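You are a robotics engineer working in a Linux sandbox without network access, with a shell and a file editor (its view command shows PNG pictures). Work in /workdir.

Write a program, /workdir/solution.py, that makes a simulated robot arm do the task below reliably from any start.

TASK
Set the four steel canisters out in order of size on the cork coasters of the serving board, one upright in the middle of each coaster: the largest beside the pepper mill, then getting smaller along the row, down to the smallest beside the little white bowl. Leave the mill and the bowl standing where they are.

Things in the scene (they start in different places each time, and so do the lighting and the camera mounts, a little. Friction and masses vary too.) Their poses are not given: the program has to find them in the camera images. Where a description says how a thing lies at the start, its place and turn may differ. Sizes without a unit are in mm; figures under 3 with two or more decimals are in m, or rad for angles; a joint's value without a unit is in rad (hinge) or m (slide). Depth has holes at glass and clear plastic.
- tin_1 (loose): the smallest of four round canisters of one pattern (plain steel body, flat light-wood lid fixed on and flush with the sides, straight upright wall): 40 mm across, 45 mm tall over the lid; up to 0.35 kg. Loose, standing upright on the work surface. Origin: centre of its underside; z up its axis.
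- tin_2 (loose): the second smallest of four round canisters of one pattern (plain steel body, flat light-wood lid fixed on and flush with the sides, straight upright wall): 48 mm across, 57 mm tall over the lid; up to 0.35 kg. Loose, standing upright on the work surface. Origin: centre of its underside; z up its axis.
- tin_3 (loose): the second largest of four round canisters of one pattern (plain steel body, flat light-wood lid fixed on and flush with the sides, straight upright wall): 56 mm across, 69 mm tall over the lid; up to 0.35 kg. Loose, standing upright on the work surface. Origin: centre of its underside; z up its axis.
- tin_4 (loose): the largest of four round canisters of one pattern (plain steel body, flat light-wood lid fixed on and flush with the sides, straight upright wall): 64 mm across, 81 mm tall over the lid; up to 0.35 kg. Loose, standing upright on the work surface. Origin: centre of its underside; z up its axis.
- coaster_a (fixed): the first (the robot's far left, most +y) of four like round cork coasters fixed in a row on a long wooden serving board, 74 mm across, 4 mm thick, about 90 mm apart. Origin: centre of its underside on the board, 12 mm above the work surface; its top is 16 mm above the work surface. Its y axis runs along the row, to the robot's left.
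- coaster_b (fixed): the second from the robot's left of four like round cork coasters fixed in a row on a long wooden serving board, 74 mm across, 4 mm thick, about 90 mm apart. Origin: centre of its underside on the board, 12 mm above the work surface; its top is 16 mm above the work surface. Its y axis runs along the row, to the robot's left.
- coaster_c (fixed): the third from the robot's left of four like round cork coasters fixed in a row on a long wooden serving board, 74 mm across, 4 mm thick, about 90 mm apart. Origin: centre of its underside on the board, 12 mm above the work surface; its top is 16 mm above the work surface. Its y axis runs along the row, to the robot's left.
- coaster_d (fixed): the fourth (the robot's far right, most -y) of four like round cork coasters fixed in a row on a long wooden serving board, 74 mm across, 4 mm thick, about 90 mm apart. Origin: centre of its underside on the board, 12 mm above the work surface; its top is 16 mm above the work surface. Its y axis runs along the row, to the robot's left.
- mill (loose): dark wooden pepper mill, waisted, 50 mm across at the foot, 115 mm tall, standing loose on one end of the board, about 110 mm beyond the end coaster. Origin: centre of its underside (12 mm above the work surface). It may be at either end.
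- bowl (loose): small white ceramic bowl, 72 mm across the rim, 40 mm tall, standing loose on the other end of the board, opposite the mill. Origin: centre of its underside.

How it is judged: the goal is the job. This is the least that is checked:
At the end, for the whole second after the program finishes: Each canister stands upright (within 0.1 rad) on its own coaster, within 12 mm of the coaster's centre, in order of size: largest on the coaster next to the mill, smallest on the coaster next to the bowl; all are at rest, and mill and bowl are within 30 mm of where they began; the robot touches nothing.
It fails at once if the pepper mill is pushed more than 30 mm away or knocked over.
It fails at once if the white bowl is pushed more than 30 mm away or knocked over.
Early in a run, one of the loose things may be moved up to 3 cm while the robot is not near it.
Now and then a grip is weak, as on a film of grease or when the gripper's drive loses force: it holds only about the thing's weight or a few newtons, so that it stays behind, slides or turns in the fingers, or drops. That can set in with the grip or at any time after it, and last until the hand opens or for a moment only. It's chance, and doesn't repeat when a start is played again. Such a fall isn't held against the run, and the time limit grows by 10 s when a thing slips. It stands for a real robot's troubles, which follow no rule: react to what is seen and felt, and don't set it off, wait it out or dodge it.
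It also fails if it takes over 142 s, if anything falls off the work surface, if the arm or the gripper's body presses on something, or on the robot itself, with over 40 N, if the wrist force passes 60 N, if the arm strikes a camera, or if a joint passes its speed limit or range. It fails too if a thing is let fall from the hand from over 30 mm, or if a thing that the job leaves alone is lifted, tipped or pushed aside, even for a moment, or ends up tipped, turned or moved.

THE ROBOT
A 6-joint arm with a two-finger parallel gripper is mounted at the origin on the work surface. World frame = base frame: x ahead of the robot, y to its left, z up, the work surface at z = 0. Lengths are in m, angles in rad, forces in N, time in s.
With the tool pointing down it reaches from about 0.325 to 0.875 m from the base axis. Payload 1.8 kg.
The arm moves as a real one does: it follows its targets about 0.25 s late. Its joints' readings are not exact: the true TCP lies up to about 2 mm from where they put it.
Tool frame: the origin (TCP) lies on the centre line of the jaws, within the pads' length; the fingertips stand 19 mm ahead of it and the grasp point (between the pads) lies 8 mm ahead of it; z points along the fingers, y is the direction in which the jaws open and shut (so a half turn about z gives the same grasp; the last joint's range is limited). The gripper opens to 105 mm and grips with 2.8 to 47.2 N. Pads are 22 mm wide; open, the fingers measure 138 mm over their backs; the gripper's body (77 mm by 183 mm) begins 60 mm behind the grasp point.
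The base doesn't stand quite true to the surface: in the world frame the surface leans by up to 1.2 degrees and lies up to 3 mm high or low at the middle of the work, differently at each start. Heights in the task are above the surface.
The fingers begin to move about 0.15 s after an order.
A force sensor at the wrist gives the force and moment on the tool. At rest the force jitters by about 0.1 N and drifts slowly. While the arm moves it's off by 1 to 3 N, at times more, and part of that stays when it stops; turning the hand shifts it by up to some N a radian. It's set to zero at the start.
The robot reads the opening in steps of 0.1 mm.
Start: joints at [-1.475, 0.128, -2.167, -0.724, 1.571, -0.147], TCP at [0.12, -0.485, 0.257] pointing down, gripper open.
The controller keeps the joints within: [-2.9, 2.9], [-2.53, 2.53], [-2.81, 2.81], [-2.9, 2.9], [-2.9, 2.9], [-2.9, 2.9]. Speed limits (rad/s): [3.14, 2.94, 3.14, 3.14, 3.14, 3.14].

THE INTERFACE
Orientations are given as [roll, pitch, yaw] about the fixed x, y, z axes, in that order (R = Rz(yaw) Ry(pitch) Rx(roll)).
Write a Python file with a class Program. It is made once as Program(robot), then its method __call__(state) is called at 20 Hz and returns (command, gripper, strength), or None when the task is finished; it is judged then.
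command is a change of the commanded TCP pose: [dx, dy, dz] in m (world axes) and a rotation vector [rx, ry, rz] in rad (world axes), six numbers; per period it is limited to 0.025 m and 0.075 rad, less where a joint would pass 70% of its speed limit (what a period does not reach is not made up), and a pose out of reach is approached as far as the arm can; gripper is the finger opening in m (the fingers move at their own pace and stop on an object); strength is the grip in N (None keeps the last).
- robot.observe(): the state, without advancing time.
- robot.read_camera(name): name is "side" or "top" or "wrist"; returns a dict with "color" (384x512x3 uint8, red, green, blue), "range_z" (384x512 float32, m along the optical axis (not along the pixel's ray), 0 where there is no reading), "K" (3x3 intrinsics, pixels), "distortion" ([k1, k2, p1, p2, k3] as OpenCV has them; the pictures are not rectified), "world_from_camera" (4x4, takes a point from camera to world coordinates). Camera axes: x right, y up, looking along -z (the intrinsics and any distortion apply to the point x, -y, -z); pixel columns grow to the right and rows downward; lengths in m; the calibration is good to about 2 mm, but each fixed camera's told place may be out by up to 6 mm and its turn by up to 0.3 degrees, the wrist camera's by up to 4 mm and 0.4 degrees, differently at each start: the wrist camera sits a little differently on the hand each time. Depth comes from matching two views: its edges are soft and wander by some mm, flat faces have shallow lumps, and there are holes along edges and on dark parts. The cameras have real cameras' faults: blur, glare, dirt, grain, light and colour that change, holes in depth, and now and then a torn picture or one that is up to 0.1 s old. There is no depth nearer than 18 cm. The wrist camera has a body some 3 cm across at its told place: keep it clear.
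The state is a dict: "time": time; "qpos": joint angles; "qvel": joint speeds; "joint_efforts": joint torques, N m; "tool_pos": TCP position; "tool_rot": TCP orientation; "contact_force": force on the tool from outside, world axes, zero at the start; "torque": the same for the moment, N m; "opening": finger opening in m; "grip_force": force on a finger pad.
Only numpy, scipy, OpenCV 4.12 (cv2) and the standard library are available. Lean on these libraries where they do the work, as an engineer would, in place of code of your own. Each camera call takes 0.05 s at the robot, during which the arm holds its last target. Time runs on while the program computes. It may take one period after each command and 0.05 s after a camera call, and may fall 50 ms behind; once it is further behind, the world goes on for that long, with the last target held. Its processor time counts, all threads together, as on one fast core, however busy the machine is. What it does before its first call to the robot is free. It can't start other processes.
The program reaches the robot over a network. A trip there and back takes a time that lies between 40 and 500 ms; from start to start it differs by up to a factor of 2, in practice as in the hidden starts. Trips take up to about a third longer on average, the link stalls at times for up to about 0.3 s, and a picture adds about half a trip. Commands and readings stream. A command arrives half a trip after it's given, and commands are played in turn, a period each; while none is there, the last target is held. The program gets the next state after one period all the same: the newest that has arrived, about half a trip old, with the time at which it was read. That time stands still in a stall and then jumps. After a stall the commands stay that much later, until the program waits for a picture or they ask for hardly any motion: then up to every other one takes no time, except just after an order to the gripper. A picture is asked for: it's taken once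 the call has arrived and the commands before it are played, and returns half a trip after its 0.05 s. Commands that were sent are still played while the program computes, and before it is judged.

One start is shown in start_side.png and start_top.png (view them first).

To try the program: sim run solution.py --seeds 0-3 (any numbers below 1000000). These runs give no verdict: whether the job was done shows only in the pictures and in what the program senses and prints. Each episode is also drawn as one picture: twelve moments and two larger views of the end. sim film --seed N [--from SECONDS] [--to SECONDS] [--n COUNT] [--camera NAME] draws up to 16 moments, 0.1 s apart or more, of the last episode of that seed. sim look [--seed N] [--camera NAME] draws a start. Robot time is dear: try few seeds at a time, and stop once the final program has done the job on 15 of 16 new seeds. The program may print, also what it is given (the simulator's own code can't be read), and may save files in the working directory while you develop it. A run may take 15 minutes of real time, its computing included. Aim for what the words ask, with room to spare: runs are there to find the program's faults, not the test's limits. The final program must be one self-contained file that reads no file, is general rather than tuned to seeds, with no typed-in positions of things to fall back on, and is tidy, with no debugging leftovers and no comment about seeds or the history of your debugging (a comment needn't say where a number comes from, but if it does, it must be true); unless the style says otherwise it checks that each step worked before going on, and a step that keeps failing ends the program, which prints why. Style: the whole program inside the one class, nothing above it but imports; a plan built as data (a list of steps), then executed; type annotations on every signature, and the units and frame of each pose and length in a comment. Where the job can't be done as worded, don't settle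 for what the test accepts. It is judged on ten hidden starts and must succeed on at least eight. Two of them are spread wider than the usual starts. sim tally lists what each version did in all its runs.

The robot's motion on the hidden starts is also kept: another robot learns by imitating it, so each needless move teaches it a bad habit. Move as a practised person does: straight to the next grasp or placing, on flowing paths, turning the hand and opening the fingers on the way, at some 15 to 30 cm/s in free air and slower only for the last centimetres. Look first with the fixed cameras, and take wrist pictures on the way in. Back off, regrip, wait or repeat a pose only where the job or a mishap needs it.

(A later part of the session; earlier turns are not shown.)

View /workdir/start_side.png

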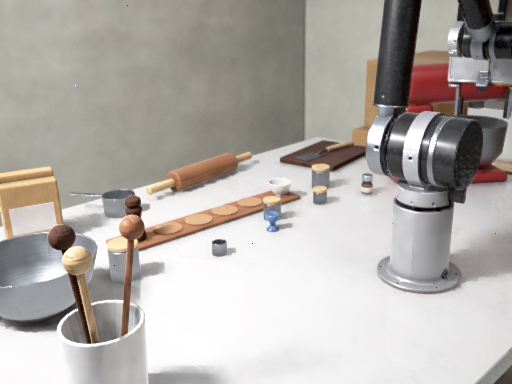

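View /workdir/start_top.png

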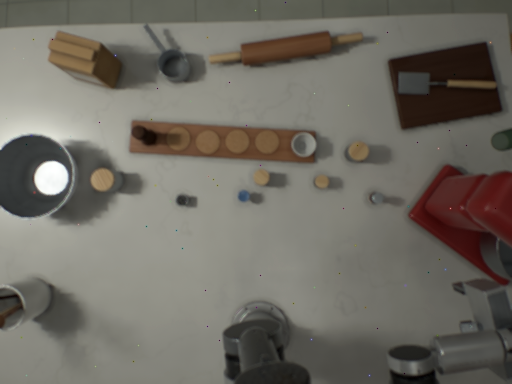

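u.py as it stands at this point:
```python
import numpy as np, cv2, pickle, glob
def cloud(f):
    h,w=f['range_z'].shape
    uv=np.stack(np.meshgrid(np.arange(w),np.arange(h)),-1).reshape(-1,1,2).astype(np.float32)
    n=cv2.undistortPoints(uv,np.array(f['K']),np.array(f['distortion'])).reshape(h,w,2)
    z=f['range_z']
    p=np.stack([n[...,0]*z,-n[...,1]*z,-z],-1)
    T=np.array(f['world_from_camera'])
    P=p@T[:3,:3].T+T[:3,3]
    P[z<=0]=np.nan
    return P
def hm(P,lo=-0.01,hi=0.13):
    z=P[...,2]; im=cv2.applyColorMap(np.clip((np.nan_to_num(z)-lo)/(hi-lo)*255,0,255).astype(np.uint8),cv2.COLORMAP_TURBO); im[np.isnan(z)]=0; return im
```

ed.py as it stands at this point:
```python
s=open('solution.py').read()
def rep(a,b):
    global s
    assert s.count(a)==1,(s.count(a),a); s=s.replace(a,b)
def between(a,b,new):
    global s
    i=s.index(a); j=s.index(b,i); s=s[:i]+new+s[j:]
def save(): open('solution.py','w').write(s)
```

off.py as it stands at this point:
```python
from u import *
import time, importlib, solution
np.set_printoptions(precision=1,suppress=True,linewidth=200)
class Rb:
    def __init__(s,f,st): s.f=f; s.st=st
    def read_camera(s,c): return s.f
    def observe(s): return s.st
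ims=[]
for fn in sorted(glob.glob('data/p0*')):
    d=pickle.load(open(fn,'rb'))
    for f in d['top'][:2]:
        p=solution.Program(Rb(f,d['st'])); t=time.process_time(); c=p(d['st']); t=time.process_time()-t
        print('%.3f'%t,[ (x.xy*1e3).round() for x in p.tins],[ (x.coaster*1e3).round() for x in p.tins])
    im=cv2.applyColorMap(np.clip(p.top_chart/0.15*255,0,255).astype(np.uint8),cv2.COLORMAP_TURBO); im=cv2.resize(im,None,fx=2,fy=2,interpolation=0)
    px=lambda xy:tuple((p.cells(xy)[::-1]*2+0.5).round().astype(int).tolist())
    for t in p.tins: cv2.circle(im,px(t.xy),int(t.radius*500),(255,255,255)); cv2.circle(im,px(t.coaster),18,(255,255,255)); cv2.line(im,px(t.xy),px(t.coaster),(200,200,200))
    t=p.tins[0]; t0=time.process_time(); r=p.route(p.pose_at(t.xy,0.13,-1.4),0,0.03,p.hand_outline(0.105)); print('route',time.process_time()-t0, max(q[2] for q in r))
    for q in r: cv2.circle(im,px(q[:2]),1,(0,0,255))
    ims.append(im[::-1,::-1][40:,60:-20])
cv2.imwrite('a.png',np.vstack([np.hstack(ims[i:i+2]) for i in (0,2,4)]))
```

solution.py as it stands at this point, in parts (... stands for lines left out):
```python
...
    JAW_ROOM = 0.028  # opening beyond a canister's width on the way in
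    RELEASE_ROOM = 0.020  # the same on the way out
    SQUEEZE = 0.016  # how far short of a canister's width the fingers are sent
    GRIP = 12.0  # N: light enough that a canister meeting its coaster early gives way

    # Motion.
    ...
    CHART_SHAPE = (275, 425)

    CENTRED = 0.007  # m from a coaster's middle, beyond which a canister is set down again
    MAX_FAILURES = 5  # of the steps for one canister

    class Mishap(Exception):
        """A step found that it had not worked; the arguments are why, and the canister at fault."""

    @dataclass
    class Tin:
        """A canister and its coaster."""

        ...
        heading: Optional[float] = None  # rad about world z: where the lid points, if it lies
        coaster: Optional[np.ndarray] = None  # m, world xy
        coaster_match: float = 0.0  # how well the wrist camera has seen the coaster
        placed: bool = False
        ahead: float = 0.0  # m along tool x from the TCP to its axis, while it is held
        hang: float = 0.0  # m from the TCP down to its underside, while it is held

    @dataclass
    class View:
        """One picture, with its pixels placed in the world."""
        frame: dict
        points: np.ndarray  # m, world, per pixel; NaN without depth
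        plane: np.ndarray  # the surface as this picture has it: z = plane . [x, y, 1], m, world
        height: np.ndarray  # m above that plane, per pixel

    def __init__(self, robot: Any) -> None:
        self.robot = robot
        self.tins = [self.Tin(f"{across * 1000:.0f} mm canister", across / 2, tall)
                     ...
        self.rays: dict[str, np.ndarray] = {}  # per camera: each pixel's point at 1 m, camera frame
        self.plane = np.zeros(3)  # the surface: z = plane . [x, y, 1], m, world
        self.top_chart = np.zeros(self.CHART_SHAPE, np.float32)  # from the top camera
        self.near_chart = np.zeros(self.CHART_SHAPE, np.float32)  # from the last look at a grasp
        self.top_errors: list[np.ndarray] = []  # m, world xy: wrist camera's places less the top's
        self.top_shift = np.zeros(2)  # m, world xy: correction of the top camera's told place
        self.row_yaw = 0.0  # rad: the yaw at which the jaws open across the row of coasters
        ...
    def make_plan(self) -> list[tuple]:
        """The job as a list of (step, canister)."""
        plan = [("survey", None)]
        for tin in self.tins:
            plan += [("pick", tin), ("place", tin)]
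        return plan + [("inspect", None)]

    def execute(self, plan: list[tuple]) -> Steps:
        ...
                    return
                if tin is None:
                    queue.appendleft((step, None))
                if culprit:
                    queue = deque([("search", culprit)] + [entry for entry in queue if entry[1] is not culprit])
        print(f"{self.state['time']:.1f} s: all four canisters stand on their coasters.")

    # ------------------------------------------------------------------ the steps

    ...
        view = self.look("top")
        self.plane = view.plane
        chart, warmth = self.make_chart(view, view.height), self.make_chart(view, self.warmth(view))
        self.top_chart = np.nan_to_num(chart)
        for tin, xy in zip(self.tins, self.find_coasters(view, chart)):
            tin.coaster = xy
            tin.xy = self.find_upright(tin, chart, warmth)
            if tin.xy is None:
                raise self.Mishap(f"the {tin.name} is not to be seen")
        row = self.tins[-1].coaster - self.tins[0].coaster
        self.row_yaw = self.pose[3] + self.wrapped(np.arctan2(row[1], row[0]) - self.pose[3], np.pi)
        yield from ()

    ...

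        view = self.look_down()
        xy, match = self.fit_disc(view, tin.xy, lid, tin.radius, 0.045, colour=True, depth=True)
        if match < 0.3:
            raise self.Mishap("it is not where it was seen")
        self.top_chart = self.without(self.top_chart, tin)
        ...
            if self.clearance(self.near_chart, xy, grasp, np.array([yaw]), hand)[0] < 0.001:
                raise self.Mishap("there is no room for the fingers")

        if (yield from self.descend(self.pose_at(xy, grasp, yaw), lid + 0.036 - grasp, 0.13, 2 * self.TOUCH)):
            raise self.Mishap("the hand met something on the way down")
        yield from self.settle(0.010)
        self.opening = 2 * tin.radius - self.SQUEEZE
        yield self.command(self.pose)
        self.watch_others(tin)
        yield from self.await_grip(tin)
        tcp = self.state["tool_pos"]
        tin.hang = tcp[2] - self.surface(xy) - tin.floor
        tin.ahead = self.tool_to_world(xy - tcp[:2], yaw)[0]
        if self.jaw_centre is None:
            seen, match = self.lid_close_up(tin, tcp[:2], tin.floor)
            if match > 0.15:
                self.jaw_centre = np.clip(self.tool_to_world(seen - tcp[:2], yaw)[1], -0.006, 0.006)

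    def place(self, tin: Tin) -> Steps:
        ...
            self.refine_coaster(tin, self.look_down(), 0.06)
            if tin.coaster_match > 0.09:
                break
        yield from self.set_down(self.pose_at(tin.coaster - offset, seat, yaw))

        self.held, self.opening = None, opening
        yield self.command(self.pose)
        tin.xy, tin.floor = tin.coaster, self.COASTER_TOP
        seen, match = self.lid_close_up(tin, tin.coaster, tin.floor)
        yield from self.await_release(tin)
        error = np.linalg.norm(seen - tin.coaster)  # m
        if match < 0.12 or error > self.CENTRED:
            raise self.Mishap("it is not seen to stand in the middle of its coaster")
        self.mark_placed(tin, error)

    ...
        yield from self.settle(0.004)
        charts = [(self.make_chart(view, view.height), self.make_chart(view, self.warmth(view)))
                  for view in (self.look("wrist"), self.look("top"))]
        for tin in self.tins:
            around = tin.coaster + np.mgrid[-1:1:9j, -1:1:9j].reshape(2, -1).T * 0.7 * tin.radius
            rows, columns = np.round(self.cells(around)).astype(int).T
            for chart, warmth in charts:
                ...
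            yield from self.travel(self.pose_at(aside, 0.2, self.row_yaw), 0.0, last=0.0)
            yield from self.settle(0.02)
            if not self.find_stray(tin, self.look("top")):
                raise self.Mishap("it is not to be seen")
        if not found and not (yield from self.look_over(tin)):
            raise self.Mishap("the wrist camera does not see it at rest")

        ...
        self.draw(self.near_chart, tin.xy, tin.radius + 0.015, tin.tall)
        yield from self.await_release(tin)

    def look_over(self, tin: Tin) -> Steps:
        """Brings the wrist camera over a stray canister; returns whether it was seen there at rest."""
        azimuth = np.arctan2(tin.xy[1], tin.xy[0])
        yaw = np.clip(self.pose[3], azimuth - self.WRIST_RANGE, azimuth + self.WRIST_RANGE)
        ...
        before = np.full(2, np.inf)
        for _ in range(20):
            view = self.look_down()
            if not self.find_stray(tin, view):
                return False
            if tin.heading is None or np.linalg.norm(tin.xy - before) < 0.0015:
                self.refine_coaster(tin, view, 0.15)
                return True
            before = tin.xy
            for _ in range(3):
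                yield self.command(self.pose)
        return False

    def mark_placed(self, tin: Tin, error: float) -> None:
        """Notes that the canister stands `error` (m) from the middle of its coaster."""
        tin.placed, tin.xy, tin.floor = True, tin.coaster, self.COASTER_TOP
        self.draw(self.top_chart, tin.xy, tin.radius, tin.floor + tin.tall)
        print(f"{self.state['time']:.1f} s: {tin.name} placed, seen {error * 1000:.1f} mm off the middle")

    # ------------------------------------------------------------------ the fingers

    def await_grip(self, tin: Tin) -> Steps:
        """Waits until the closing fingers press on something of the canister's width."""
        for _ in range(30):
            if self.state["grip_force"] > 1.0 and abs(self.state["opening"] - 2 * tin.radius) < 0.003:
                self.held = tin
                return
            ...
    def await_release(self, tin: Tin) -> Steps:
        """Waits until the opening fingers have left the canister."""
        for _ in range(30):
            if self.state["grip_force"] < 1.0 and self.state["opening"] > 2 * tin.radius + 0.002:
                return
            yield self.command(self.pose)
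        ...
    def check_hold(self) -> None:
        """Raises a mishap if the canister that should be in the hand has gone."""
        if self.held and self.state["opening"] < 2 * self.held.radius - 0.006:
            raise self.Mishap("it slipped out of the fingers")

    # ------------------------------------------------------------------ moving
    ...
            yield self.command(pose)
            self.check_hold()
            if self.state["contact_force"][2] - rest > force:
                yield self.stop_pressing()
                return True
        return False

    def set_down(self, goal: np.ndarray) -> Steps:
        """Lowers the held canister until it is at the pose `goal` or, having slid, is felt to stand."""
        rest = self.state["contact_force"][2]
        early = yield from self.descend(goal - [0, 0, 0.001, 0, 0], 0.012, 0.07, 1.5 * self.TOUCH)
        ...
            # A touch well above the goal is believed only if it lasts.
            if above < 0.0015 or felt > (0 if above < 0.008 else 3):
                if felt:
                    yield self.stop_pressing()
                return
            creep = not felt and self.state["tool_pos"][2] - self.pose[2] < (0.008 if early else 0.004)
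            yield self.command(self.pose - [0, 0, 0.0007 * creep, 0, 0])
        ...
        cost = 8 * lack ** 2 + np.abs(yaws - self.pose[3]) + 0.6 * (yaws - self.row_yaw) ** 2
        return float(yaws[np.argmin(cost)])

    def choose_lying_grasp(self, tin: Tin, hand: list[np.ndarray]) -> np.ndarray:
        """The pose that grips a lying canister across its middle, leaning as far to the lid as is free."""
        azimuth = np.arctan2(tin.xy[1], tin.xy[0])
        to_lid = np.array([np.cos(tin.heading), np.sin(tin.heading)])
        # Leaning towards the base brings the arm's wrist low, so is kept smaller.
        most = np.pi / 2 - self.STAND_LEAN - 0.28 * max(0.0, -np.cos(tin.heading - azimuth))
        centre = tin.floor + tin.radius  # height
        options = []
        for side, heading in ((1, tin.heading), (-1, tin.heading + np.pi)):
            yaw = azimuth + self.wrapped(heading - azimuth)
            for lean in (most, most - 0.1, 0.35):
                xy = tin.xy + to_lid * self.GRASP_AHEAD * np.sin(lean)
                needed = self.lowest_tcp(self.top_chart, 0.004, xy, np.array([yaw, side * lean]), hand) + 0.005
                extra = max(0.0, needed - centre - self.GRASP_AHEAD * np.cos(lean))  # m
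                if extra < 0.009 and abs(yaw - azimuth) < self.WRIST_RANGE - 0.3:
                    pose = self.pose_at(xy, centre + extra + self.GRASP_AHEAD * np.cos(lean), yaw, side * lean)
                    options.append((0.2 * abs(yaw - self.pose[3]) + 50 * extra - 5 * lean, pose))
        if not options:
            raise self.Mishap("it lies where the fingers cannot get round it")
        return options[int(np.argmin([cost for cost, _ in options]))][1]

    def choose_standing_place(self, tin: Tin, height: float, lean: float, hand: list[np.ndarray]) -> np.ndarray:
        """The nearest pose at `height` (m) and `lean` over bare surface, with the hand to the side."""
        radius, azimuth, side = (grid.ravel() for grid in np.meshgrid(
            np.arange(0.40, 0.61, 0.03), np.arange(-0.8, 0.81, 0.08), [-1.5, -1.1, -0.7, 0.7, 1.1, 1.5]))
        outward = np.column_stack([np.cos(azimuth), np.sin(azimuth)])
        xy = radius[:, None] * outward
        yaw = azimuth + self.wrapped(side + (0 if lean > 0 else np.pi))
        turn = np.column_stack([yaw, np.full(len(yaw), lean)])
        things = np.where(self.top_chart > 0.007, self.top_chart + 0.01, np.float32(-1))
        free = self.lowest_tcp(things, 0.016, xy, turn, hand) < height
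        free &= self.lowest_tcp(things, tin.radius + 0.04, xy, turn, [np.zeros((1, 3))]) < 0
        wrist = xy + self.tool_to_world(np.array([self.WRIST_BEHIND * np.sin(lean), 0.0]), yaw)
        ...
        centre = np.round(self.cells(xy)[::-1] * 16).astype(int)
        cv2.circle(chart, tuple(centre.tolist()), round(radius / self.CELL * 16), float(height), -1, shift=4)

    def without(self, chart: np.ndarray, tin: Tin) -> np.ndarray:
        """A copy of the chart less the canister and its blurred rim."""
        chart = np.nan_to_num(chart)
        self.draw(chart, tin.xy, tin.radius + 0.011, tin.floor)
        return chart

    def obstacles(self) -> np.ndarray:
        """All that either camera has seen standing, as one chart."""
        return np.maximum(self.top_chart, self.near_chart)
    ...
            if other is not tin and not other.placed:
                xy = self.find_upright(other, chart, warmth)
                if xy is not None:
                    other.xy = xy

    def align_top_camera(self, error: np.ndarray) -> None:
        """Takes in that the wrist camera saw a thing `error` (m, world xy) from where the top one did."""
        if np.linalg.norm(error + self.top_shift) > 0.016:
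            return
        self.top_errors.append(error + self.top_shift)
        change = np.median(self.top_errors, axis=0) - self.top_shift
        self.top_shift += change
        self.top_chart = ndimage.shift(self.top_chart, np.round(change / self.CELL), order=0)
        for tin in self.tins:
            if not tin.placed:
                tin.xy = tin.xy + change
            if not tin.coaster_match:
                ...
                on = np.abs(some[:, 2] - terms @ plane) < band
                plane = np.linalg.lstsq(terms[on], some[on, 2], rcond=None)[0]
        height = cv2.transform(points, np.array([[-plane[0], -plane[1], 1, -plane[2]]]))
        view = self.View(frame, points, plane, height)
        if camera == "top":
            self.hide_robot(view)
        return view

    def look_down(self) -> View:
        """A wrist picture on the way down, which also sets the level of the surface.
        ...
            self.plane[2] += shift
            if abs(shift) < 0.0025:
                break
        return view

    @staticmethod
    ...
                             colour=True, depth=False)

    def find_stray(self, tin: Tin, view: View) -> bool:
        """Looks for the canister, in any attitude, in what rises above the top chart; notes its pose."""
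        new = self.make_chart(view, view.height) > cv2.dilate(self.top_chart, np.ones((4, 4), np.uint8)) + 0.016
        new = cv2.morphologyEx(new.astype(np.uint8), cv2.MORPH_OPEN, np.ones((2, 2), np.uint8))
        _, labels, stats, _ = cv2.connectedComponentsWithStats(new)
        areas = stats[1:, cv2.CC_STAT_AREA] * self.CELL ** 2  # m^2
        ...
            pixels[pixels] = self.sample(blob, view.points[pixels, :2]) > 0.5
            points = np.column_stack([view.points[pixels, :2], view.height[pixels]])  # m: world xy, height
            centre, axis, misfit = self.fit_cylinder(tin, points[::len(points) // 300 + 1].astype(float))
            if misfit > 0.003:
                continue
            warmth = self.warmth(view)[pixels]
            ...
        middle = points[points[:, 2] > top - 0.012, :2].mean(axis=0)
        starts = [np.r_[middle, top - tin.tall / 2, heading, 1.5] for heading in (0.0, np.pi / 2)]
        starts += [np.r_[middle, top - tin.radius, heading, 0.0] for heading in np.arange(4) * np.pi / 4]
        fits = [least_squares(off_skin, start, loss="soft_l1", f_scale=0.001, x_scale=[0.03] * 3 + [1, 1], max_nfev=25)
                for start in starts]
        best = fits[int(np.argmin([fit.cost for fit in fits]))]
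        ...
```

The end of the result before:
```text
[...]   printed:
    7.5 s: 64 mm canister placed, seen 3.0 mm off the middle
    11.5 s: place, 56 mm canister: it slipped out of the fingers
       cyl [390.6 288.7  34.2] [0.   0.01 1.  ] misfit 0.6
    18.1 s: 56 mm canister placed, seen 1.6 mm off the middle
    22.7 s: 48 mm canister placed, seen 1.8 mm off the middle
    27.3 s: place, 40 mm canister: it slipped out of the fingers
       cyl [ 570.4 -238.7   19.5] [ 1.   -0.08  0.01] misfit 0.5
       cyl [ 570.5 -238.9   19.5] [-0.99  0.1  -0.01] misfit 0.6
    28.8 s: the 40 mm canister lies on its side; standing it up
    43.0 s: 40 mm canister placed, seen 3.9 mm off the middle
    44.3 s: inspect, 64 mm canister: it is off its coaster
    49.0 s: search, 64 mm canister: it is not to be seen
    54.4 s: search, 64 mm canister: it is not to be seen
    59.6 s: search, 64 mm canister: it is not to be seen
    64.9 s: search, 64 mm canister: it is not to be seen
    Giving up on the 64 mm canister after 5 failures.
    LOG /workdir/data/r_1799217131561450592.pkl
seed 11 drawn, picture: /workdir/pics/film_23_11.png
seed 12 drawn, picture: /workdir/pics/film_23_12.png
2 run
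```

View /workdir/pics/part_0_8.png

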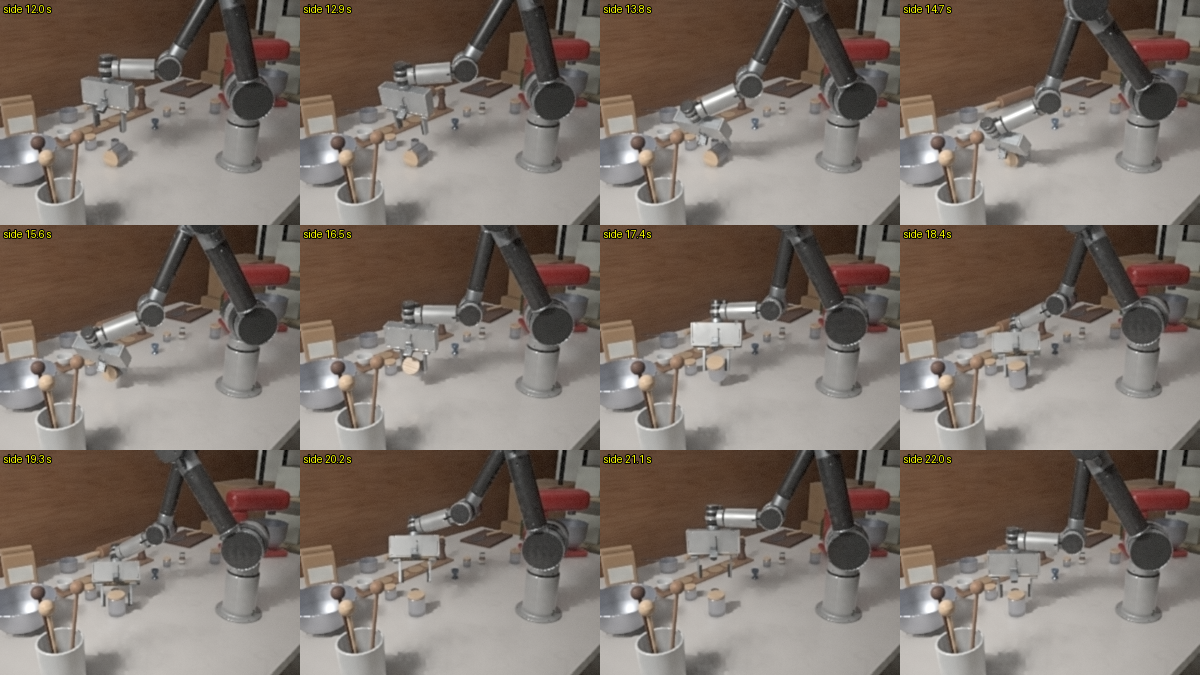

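```bash
cd /workdir; grep -n "fit r" runs.log | tail -0; tail -150 runs.log | grep -B3 -A1 "not seen to stand"; cat > showall.py <<'E'
from u import *
import sys
d=pickle.load(open(sys.argv[1],'rb')); a,b=map(float,sys.argv[2:4]); ims=[]
for i,(cam,f,st,pl,pose) in enumerate(d['pics']):
    if a<=st['time']<=b:
        P=cloud(f); P[...,2]-=P[...,:2]@pl[:2]+pl[2]
        im=np.vstack([f['color'][...,::-1],hm(P,-0.005,0.11)]); cv2.putText(im,'%d t%.1f'%(i,st['time']),(3,15),0,0.5,(0,0,255)); ims.append(im)
cv2.imwrite(sys.argv[4],np.hstack(ims[:3]))
E
python3 showall.py data/r_1799217096957805562.pkl 10 11.1 a.png;  python3 showall.py data/r_1799217131561450592.pkl 43.5 47.5 b.png; python3 showall.py data/r_1799217076836389770.pkl 41 44 c.png
```

View /workdir/a.png

View /workdir/b.png

View /workdir/c.png

```text
       38.7 fit r37 h16 c0 d1 off [0.5 0.2] score 0.08 plane -3.9
       41.4 fit r37 h16 c0 d1 off [ 0.4 -0.1] score 0.23 plane -4.5
       42.4 fit r20 h58 c1 d0 off [-4.9 13.2] score 0.14 plane -4.6
    42.5 s: place, 40 mm canister: it is not seen to stand in the middle of its coaster
       cyl [617.2 172.4  38.6] [0.01 0.01 1.  ] misfit 0.6
```

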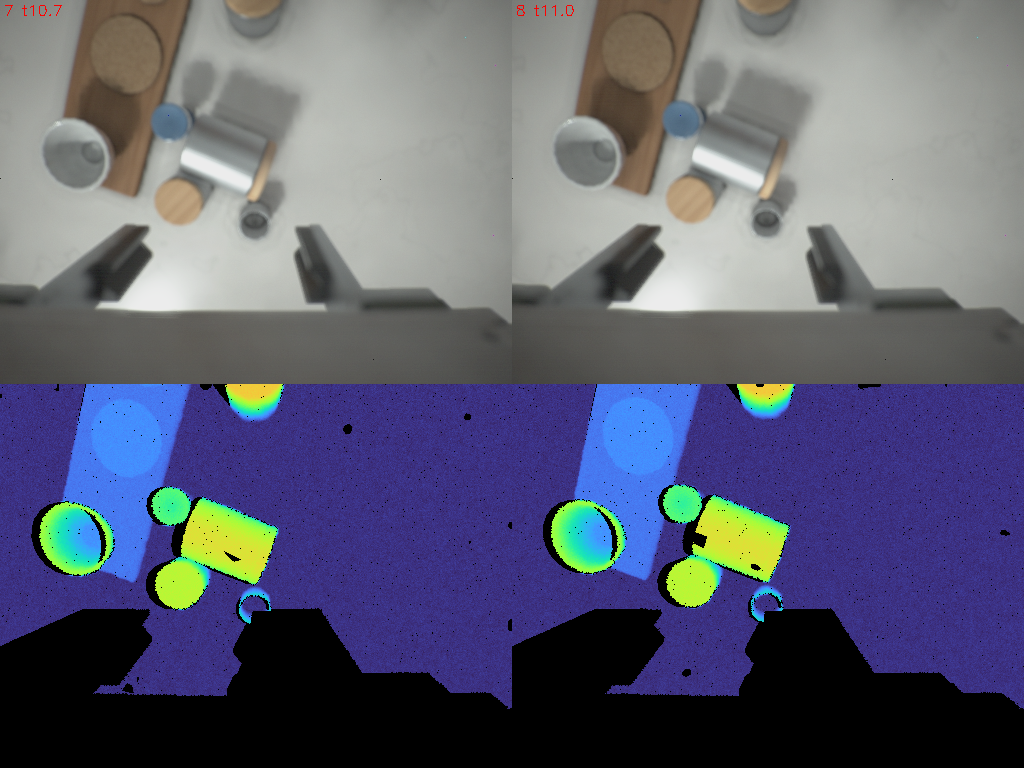

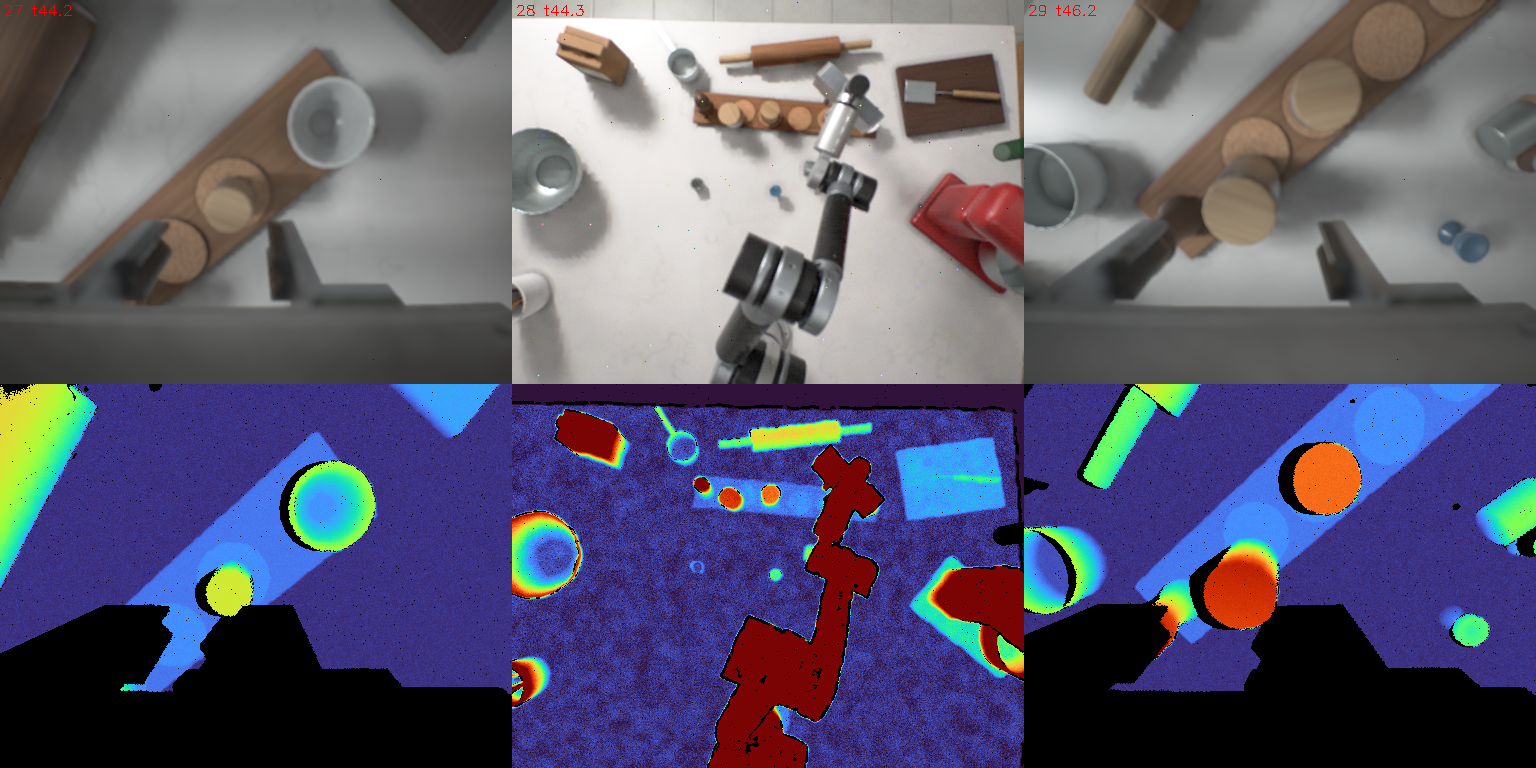

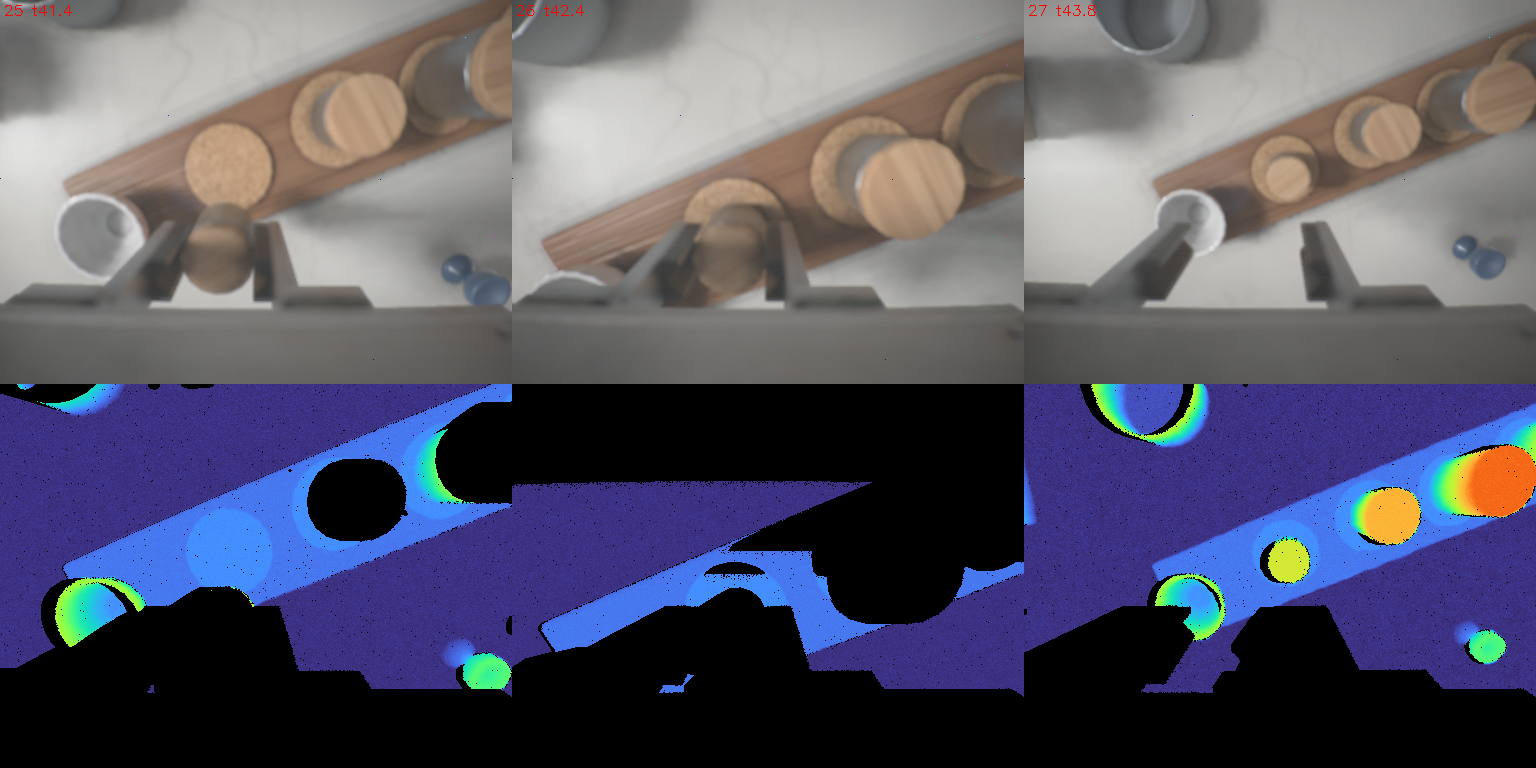

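```bash
cd /workdir; cat > edit4.py <<'E'
from ed import *
rep('''    @dataclass
    class Tin:''','''    class HemmedIn(Mishap):
        """The fingers do not fit round a canister; taking the others away first may help."""

    @dataclass(eq=False)
    class Tin:''')
rep('''        placed: bool = False
''','''        placed: bool = False
        confirmed: bool = False  # seen to stand on its coaster
''')
rep('''        height: np.ndarray  # m above that plane, per pixel
''','''        height: np.ndarray  # m above that plane, per pixel
        noise: float  # m: how far its points may lie off a true face
''')
rep('''self.View(frame, points, plane, height)''','''self.View(frame, points, plane, height, 0.003 if camera == "top" else 0.0015)''')
rep('''        self.near_chart = np.zeros(self.CHART_SHAPE, np.float32)  # from the last look at a grasp
''','''        self.near_chart = np.zeros(self.CHART_SHAPE, np.float32)  # from the wrist, round the last grasp
        self.bare_chart = np.zeros(self.CHART_SHAPE, np.float32)  # the scene less the canisters
''')
rep('''                if culprit:
                    queue = deque([("search", culprit)] + [entry for entry in queue if entry[1] is not culprit])
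''','''                if culprit:
                    queue = deque(entry for entry in queue if entry[1] is not culprit)
                    queue.insert(-1 if isinstance(mishap, self.HemmedIn) else 0, ("search", culprit))
''')
rep('''        self.top_chart = np.nan_to_num(chart)
''','''        self.top_chart = self.bare_chart = np.nan_to_num(chart)
''')
rep('''is not to be seen")
        row =''','''is not to be seen")
            self.bare_chart = self.without(self.bare_chart, tin)
        row =''')
between("        if match < 0.3:","        if (yield from self.descend(self.pose_at(xy, grasp",'''        if match < 0.28:
            raise self.Mishap("it is not where it was seen")
        self.top_chart = self.without(self.top_chart, tin)
        self.align_top_camera(xy - tin.xy)
        tin.xy = xy
        for other in self.tins:
            self.refine_coaster(other, view, 0.18)
        self.near_chart = self.without(self.make_chart(view, view.height), tin)
        if self.clearance(self.near_chart, xy, grasp, np.array([yaw]), hand)[0] < 0.006:
            yaw = self.choose_yaw(self.obstacles(), xy, grasp, hand)
            if self.clearance(self.near_chart, xy, grasp, np.array([yaw]), hand)[0] < 0.001:
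                self.draw_tin(self.top_chart, tin)
                raise self.HemmedIn("there is no room for the fingers")

''')
between("        yield from self.set_down(self.pose_at(tin.coaster","    def look_over(",'''        slid = yield from self.set_down(self.pose_at(tin.coaster - offset, seat, yaw))
        if self.state["grip_force"] < self.EMPTY_GRIP:
            raise self.Mishap("it is no longer between the fingers")

        self.held, self.opening = None, opening
        yield self.command(self.pose)
        tin.xy, tin.floor = tin.coaster, self.COASTER_TOP
        seen, match = self.lid_close_up(tin, tin.coaster, tin.floor)
        yield from self.await_release(tin)
        clear = match > self.CLEAR_LID
        if clear and np.linalg.norm(seen - tin.coaster) > self.CENTRED:
            raise self.Mishap("it is not in the middle of its coaster")
        self.mark_placed(tin, clear and not slid)

    def inspect(self, _: None) -> Steps:
        """Lifts the hand clear of the row and checks it; a canister in doubt is looked at from close by."""
        clear = np.maximum(self.pose, self.pose_at(self.pose[:2], 0.14, self.pose[3]))
        for pose in self.timed([self.pose, clear], 0.005, 0.2, 0.0, 0.0):
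            yield self.command(pose)
        yield from self.settle(0.005)
        for camera in ("top", "wrist"):
            view = self.look(camera)
            self.check_row(self.make_chart(view, view.height), self.make_chart(view, self.warmth(view)))
        for tin in self.tins:
            if not tin.confirmed:
                raise self.Mishap("it is not seen to stand on its coaster", tin)

    def search(self, tin: Tin) -> Steps:
        """Looks for a canister that has got away; returns the steps that bring it to its coaster."""
        if self.held:
            tin.xy = np.array(self.state["tool_pos"][:2])
        else:
            self.top_chart = self.without(self.top_chart, tin)
        self.held, tin.placed, tin.confirmed = None, False, False
        if self.state["grip_force"] > self.EMPTY_GRIP:
            self.opening = min(self.state["opening"] + self.RELEASE_ROOM, self.MAX_OPENING)
            yield from self.await_release(tin)
        self.draw(self.near_chart, tin.xy, 0.12, self.COASTER_TOP + tin.tall)  # it may be anywhere here

        view = yield from self.look_over(tin)
        if not view and not self.find_stray(tin, self.look("top")):
            azimuth = np.arctan2(tin.xy[1], tin.xy[0])
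            azimuth -= 0.7 if azimuth > 0 else -0.7
            aside = (self.MIN_REACH + 0.02) * np.array([np.cos(azimuth), np.sin(azimuth)])  # m, world xy
            yield from self.travel(self.pose_at(aside, 0.2, self.row_yaw), 0.0, last=0.0)
            yield from self.settle(0.02)
            if not self.find_stray(tin, self.look("top")):
                raise self.Mishap("it is not to be seen")
        view = view or (yield from self.look_over(tin))
        if not view:
            raise self.Mishap("the wrist camera does not see it at rest")

        self.near_chart = self.without(self.make_chart(view, view.height), tin)
        self.draw_tin(self.top_chart, tin)
        if tin.heading is not None:
            return [("stand_up", tin), ("pick", tin), ("place", tin)]
        if np.linalg.norm(tin.xy - tin.coaster) > self.CENTRED:
            return [("pick", tin), ("place", tin)]
        self.mark_placed(tin, True)
        return []

    def stand_up(self, tin: Tin) -> Steps:
        """Grips a lying canister with the hand leaning to its lid, and stands it on a free spot."""
        print(f"{self.state['time']:.1f} s: the {tin.name} lies on its side; standing it up")
        opening = 2 * tin.radius + self.RELEASE_ROOM
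        hand = self.hand_outline(opening, leaning=True)
        grasp = self.choose_lying_grasp(tin, hand)
        yield from self.travel(grasp + [0, 0, 0.04, 0, 0], 0.02, opening)
        if (yield from self.descend(grasp, 0.03, 0.07, 2 * self.TOUCH)):
            raise self.Mishap("the hand met something on the way down")
        yield from self.settle(0.006)
        self.opening = 2 * tin.radius - self.SQUEEZE
        yield from self.await_grip(tin)
        self.top_chart = self.without(self.top_chart, tin)

        # Where the TCP is from the rim that will touch first, m: along the axis and across it.
        tcp = self.state["tool_pos"]
        along = tin.tall / 2 + (tcp[:2] - tin.xy) @ [np.cos(tin.heading), np.sin(tin.heading)]
        across = tcp[2] - self.surface(tin.xy) - tin.floor
        # What the hand's turn leaves short of upright (rad), the canister rights itself when let go.
        short = np.pi / 2 - abs(grasp[4]) - self.STAND_LEAN
        lean = -np.sign(grasp[4]) * self.STAND_LEAN
        stand = self.choose_standing_place(tin, along * np.cos(short) + across * np.sin(short), lean, hand)
        yield from self.travel(stand + [0, 0, 0.02, 0, 0], 0.02, lift=0.04, last=0.05)
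        yield from self.set_down(stand)
        self.held, self.opening = None, opening
        tin.xy = stand[:2] - self.tool_to_world(np.array([self.GRASP_AHEAD * np.sin(lean), 0.0]), stand[3])
        tin.floor, tin.heading = 0.0, None
        self.draw_tin(self.top_chart, tin)
        yield from self.await_release(tin)

''')
rep('''returns whether it was seen there at rest."""''','''returns the view that shows it at rest, if any."""''')
rep('''            if not self.find_stray(tin, view):
                return False''','''            if not self.find_stray(tin, view):
                return None''')
rep('''0.15)
                return True''','''0.15)
                return view''')
rep('''                yield self.command(self.pose)
        return False

    def mark''','''                yield self.command(self.pose)
        return None

    def mark''')
between("    def mark_placed","    # ------------------------------------------------------------------ the fingers",'''    def mark_placed(self, tin: Tin, confirmed: bool) -> None:
        """Notes that the canister has been left on its coaster."""
        tin.placed, tin.confirmed, tin.xy, tin.floor = True, confirmed, tin.coaster, self.COASTER_TOP
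        self.draw_tin(self.top_chart, tin)
        print(f"{self.state['time']:.1f} s: {tin.name} placed")

''')
s_=open('solution.py').read()
rep('''            if self.state["grip_force"] > 1.0 and''','''            if self.state["grip_force"] > self.EMPTY_GRIP and''')
rep('''self.state["grip_force"] < 1.0 and''','''self.state["grip_force"] < self.EMPTY_GRIP and''')
rep("    GRIP = 12.0","    EMPTY_GRIP = 0.3  # N: less than this on a pad means nothing is held\n    GRIP = 12.0")
rep("    MAX_FAILURES = 5","    CLEAR_LID = 0.2  # strength of match from which a lid seen close up is believed\n    MAX_FAILURES = 5")
rep("if match > 0.15:\n                self.jaw","if match > self.CLEAR_LID:\n                self.jaw")
rep('''            raise self.Mishap("it slipped out of the fingers")''','''            for tin in self.tins:
                tin.confirmed = False  # it may have struck them
            raise self.Mishap("it slipped out of the fingers")''')
rep('''        """Lowers the held canister until it is at the pose `goal` or, having slid, is felt to stand."""''',
'''        """Lowers the held canister until it is at the pose `goal` or is felt to stand.

        Returns whether it stood early, having slid or turned in the fingers.
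        """''')
rep('''                    yield self.stop_pressing()
                return
            creep''','''                    yield self.stop_pressing()
                return above > 0.003
            creep''')
between("    def choose_lying_grasp","    def choose_standing_place",'''    def choose_lying_grasp(self, tin: Tin, hand: list[np.ndarray]) -> np.ndarray:
        """The pose that grips a lying canister across its body, leaning as far to the lid as is free."""
        azimuth = np.arctan2(tin.xy[1], tin.xy[0])
        # Leaning towards the base brings the arm's wrist low, so is kept smaller.
        most = np.pi / 2 - self.STAND_LEAN - 0.28 * max(0.0, -np.cos(tin.heading - azimuth))
        side, lean, share = (grid.ravel() for grid in np.meshgrid(
            [1, -1], np.linspace(most, 0.3, 5), np.arange(-0.12, 0.31, 0.06)))
        yaw = azimuth + self.wrapped(tin.heading + (side < 0) * np.pi - azimuth)
        xy = tin.xy + np.outer(share * tin.tall + self.GRASP_AHEAD * np.sin(lean),
                               [np.cos(tin.heading), np.sin(tin.heading)])
        turn = np.column_stack([yaw, side * lean])
        on_axis = tin.floor + tin.radius + self.GRASP_AHEAD * np.cos(lean)  # height of the TCP
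        others = np.maximum(self.without(self.top_chart, tin), self.near_chart)
        raised = np.maximum(0.0, self.lowest_tcp(others, 0.004, xy, turn, hand) + 0.004 - on_axis)
        free = (raised < 0.010) & (np.abs(yaw - azimuth) < self.WRIST_RANGE - 0.3)
        if not free.any():
            raise self.HemmedIn("it lies where the fingers cannot get round it")
        cost = 0.2 * np.abs(yaw - self.pose[3]) + 50 * raised - 5 * lean + 2 * np.abs(share - 0.12)
        best = np.argmin(np.where(free, cost, np.inf))
        return self.pose_at(xy[best], on_axis[best] + raised[best], *turn[best])

''')
rep("np.arange(0.40, 0.61, 0.03)","np.arange(0.38, 0.61, 0.03)")
rep('''        things = np.where(self.top_chart > 0.007, self.top_chart + 0.01, np.float32(-1))
''','''        chart = self.obstacles()
        taken = (ndimage.median_filter(chart, 3) > 0.009) | (chart > 0.016)
        things = np.where(taken, chart + 0.01, np.float32(-1))
''')
between("    def without(","    def obstacles(",'''    def draw_tin(self, chart: np.ndarray, tin: Tin, margin: float = 0.0, height: Optional[float] = None) -> None:
        """Sets the canister's footprint, wider by `margin`, to its own height or to `height` (m)."""
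        if tin.heading is None:
            self.draw(chart, tin.xy, tin.radius + margin, tin.floor + tin.tall if height is None else height)
            return
        corners = np.array([[1, 1], [1, -1], [-1, -1], [-1, 1]]) * [tin.tall / 2 + margin, tin.radius + margin]
        corners = self.cells(tin.xy + self.tool_to_world(corners, tin.heading))[:, ::-1]
        cv2.fillConvexPoly(chart, np.round(corners * 16).astype(np.int32),
                           float(tin.floor + 2 * tin.radius if height is None else height), shift=4)

    def without(self, chart: np.ndarray, tin: Tin) -> np.ndarray:
        """A copy of the chart less the canister and its blurred rim."""
        chart = np.nan_to_num(chart)
        cleared = chart.copy()
        self.draw_tin(cleared, tin, 0.011 if tin.heading is None else 0.005, tin.floor)
        return np.minimum(chart, cleared)

''')
rep('''                    other.xy = xy
''','''                    other.xy = xy
        self.check_row(chart, warmth)

    def check_row(self, chart: np.ndarray, warmth: np.ndarray) -> None:
        """Confirms or doubts each placed canister that the charts of one picture show."""
        for tin in self.tins:
            lid = tin.coaster + np.mgrid[-1:1:9j, -1:1:9j].reshape(2, -1).T * 0.7 * tin.radius  # m, world xy
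            rows, columns = np.round(self.cells(lid)).astype(int).T
            if tin.placed and np.isfinite(chart[rows, columns]).mean() > 0.85:
                xy = self.find_upright(tin, chart, warmth)
                tin.confirmed = xy is not None and np.linalg.norm(xy - tin.coaster) < self.CENTRED + 0.002
''')
rep('''        self.top_chart = ndimage.shift(self.top_chart, np.round(change / self.CELL), order=0)
''','''        self.top_chart, self.bare_chart = (ndimage.shift(chart, np.round(change / self.CELL), order=0)
                                           for chart in (self.top_chart, self.bare_chart))
''')
rep('''in what rises above the top chart; notes its pose."""
        new = self.make_chart(view, view.height) > cv2.dilate(self.top_chart, np.ones((4, 4), np.uint8)) + 0.016
''','''in what is new to the scene; notes its pose."""
        known = self.bare_chart.copy()
        for other in self.tins:
            if other is not tin:
                self.draw_tin(known, other)
        new = self.make_chart(view, view.height) > cv2.dilate(known, np.ones((3, 3), np.uint8)) + 0.016
''')
rep("if misfit > 0.003:","if misfit > view.noise:")
rep('loss="soft_l1", f_scale=0.001,','loss="cauchy", f_scale=0.002,')
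save()
E
python3 edit4.py; python3 off.py | head -1
cat > offstray.py <<'E'
from u import *
import solution,sys,time
np.set_printoptions(precision=2,suppress=True,linewidth=200,sign=' ')
class Rb:
    def read_camera(s,c): return s.f
    def observe(s): return s.st
for fn,k,a,b in [('data/r_1799217096957805562.pkl',0,10,15),('data/r_1799217131561450592.pkl',0,45,52),('data/r_1799217131561450592.pkl',3,28,29),('data/r_1799217131561450592.pkl',2,45,52)]:
    d=pickle.load(open(fn,'rb')); rb=Rb(); p=solution.Program(rb); _,rb.f,rb.st,_,_=d['pics'][0]; p(d['ticks'][0][0]); tin=p.tins[k]; print(fn,k)
    for cam,f,st,pl,pose in d['pics']:
        if a<st['time']<b:
            rb.f,rb.st=f,st; p.pose=pose; v=p.look(cam); t=time.process_time(); ok=p.find_stray(tin,v); t=time.process_time()-t
            msg=''
            if ok and tin.heading is not None and cam=='wrist':
                p.top_chart=p.bare_chart; p.near_chart=p.without(p.make_chart(v,v.height),tin); hand=p.hand_outline(2*tin.radius+0.02,leaning=True)
                try:
                    msg=str(p.choose_lying_grasp(tin,hand)); msg+=str(p.choose_standing_place(tin,tin.tall*0.62+0.005,-0.87,hand))
                except Exception as e: msg+=repr(e)
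            print(' ',cam,'%.1f'%st['time'],ok,tin.xy*1e3,'%.1f'%(tin.floor*1e3),tin.heading,'%.2f'%t,msg)
E
python3 offstray.py
```

```text
0.143 [array([429., 256.]), array([ 451., -138.]), array([494., 146.]), array([ 471., -235.])] [array([647.,  75.]), array([629., -16.]), array([ 628., -108.]), array([ 624., -196.])]
data/r_1799217096957805562.pkl 0
  wrist 10.7 True [ 443.9   111.09] 0.0 3.0059800425596985 0.04 [ 0.42  0.11  0.03 -0.14 -0.44][ 0.38  0.03  0.05 -1.56 -0.87]
  wrist 11.0 True [ 443.88  111.25] 0.0 3.009171935253552 0.04 [ 0.42  0.11  0.03 -0.13 -0.44][ 0.38  0.03  0.05 -1.56 -0.87]
  wrist 11.4 True [ 452.37  110.1 ] 0.0 3.032907161228852 0.05 [ 0.42  0.11  0.03 -0.11 -0.44][ 0.33  0.24  0.05 -1.4  -0.87]
  wrist 11.7 True [ 451.47  110.13] 0.0 3.016648158217112 0.04 [ 0.42  0.11  0.03 -0.12 -0.44][ 0.33  0.24  0.05 -1.4  -0.87]
  wrist 11.9 True [ 449.66  110.47] 0.0 3.0202479726862643 0.04 [ 0.42  0.11  0.03 -0.12 -0.44][ 0.33  0.24  0.05 -1.4  -0.87]
  wrist 12.2 True [ 442.68  111.12] 0.0 3.007890105244842 0.03 [ 0.42  0.11  0.03 -0.13 -0.44][ 0.38  0.06  0.05 -1.48 -0.87]
  wrist 12.5 True [ 441.15  111.49] 0.0 3.0133203099127455 0.04 [ 0.42  0.11  0.03 -0.13 -0.44][ 0.38  0.06  0.05 -1.48 -0.87]
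  wrist 12.8 True [ 442.14  111.48] 0.0 3.0042918987000524 0.03 [ 0.42  0.11  0.03 -0.14 -0.44][ 0.38  0.06  0.05 -1.48 -0.87]
  wrist 13.2 True [ 450.59  110.45] 0.0 3.015724118353563 0.04 [ 0.42  0.11  0.03 -0.13 -0.44][ 0.33  0.24  0.05 -1.4  -0.87]
  wrist 13.6 True [ 443.22  111.17] 0.0 3.009375063265991 0.03 [ 0.42  0.11  0.03 -0.13 -0.44][ 0.38  0.06  0.05 -1.48 -0.87]
  wrist 13.8 True [ 442.16  111.44] 0.0 3.0076640128846437 0.03 [ 0.42  0.11  0.03 -0.13 -0.44][ 0.38  0.06  0.05 -1.48 -0.87]
  wrist 14.1 True [ 441.55  111.53] 0.0 3.011506797029388 0.03 [ 0.42  0.11  0.03 -0.13 -0.44][ 0.38  0.06  0.05 -1.48 -0.87]
  wrist 14.4 True [ 442.65  111.43] 0.0 3.002979911941655 0.03 [ 0.42  0.11  0.03 -0.14 -0.44][ 0.38  0.06  0.05 -1.48 -0.87]
data/r_1799217131561450592.pkl 0
  wrist 46.2 True [ 639.16   96.32] 15.0 None 0.04 
  top 46.3 True [657.73 -23.76] 3.1 None 0.04 
  top 49.0 True [ 640.17   91.72] 15.3 None 0.04 
  wrist 51.8 True [ 638.18   96.11] 15.2 None 0.04 
  top 51.9 True [659.85 -30.59] 2.8 None 0.04 
data/r_1799217131561450592.pkl 3
  wrist 28.6 True [ 493.21 -171.24] 7.3 -1.690297806421211 0.04 HemmedIn('it lies where the fingers cannot get round it')
  wrist 28.8 True [ 493.11 -170.79] 7.4 -1.6952272804007549 0.05 HemmedIn('it lies where the fingers cannot get round it')
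data/r_1799217131561450592.pkl 2
  wrist 46.2 True [ 642.34   89.36] 40.0 None 0.05 
  top 46.3 True [650.4  -25.99] 27.4 None 0.03 
  top 49.0 True [651.46 -25.82] 27.0 None 0.08 
  wrist 51.8 True [ 639.05   88.64] 40.0 None 0.04 
  top 51.9 True [652.21 -26.99] 27.8 None 0.04
```

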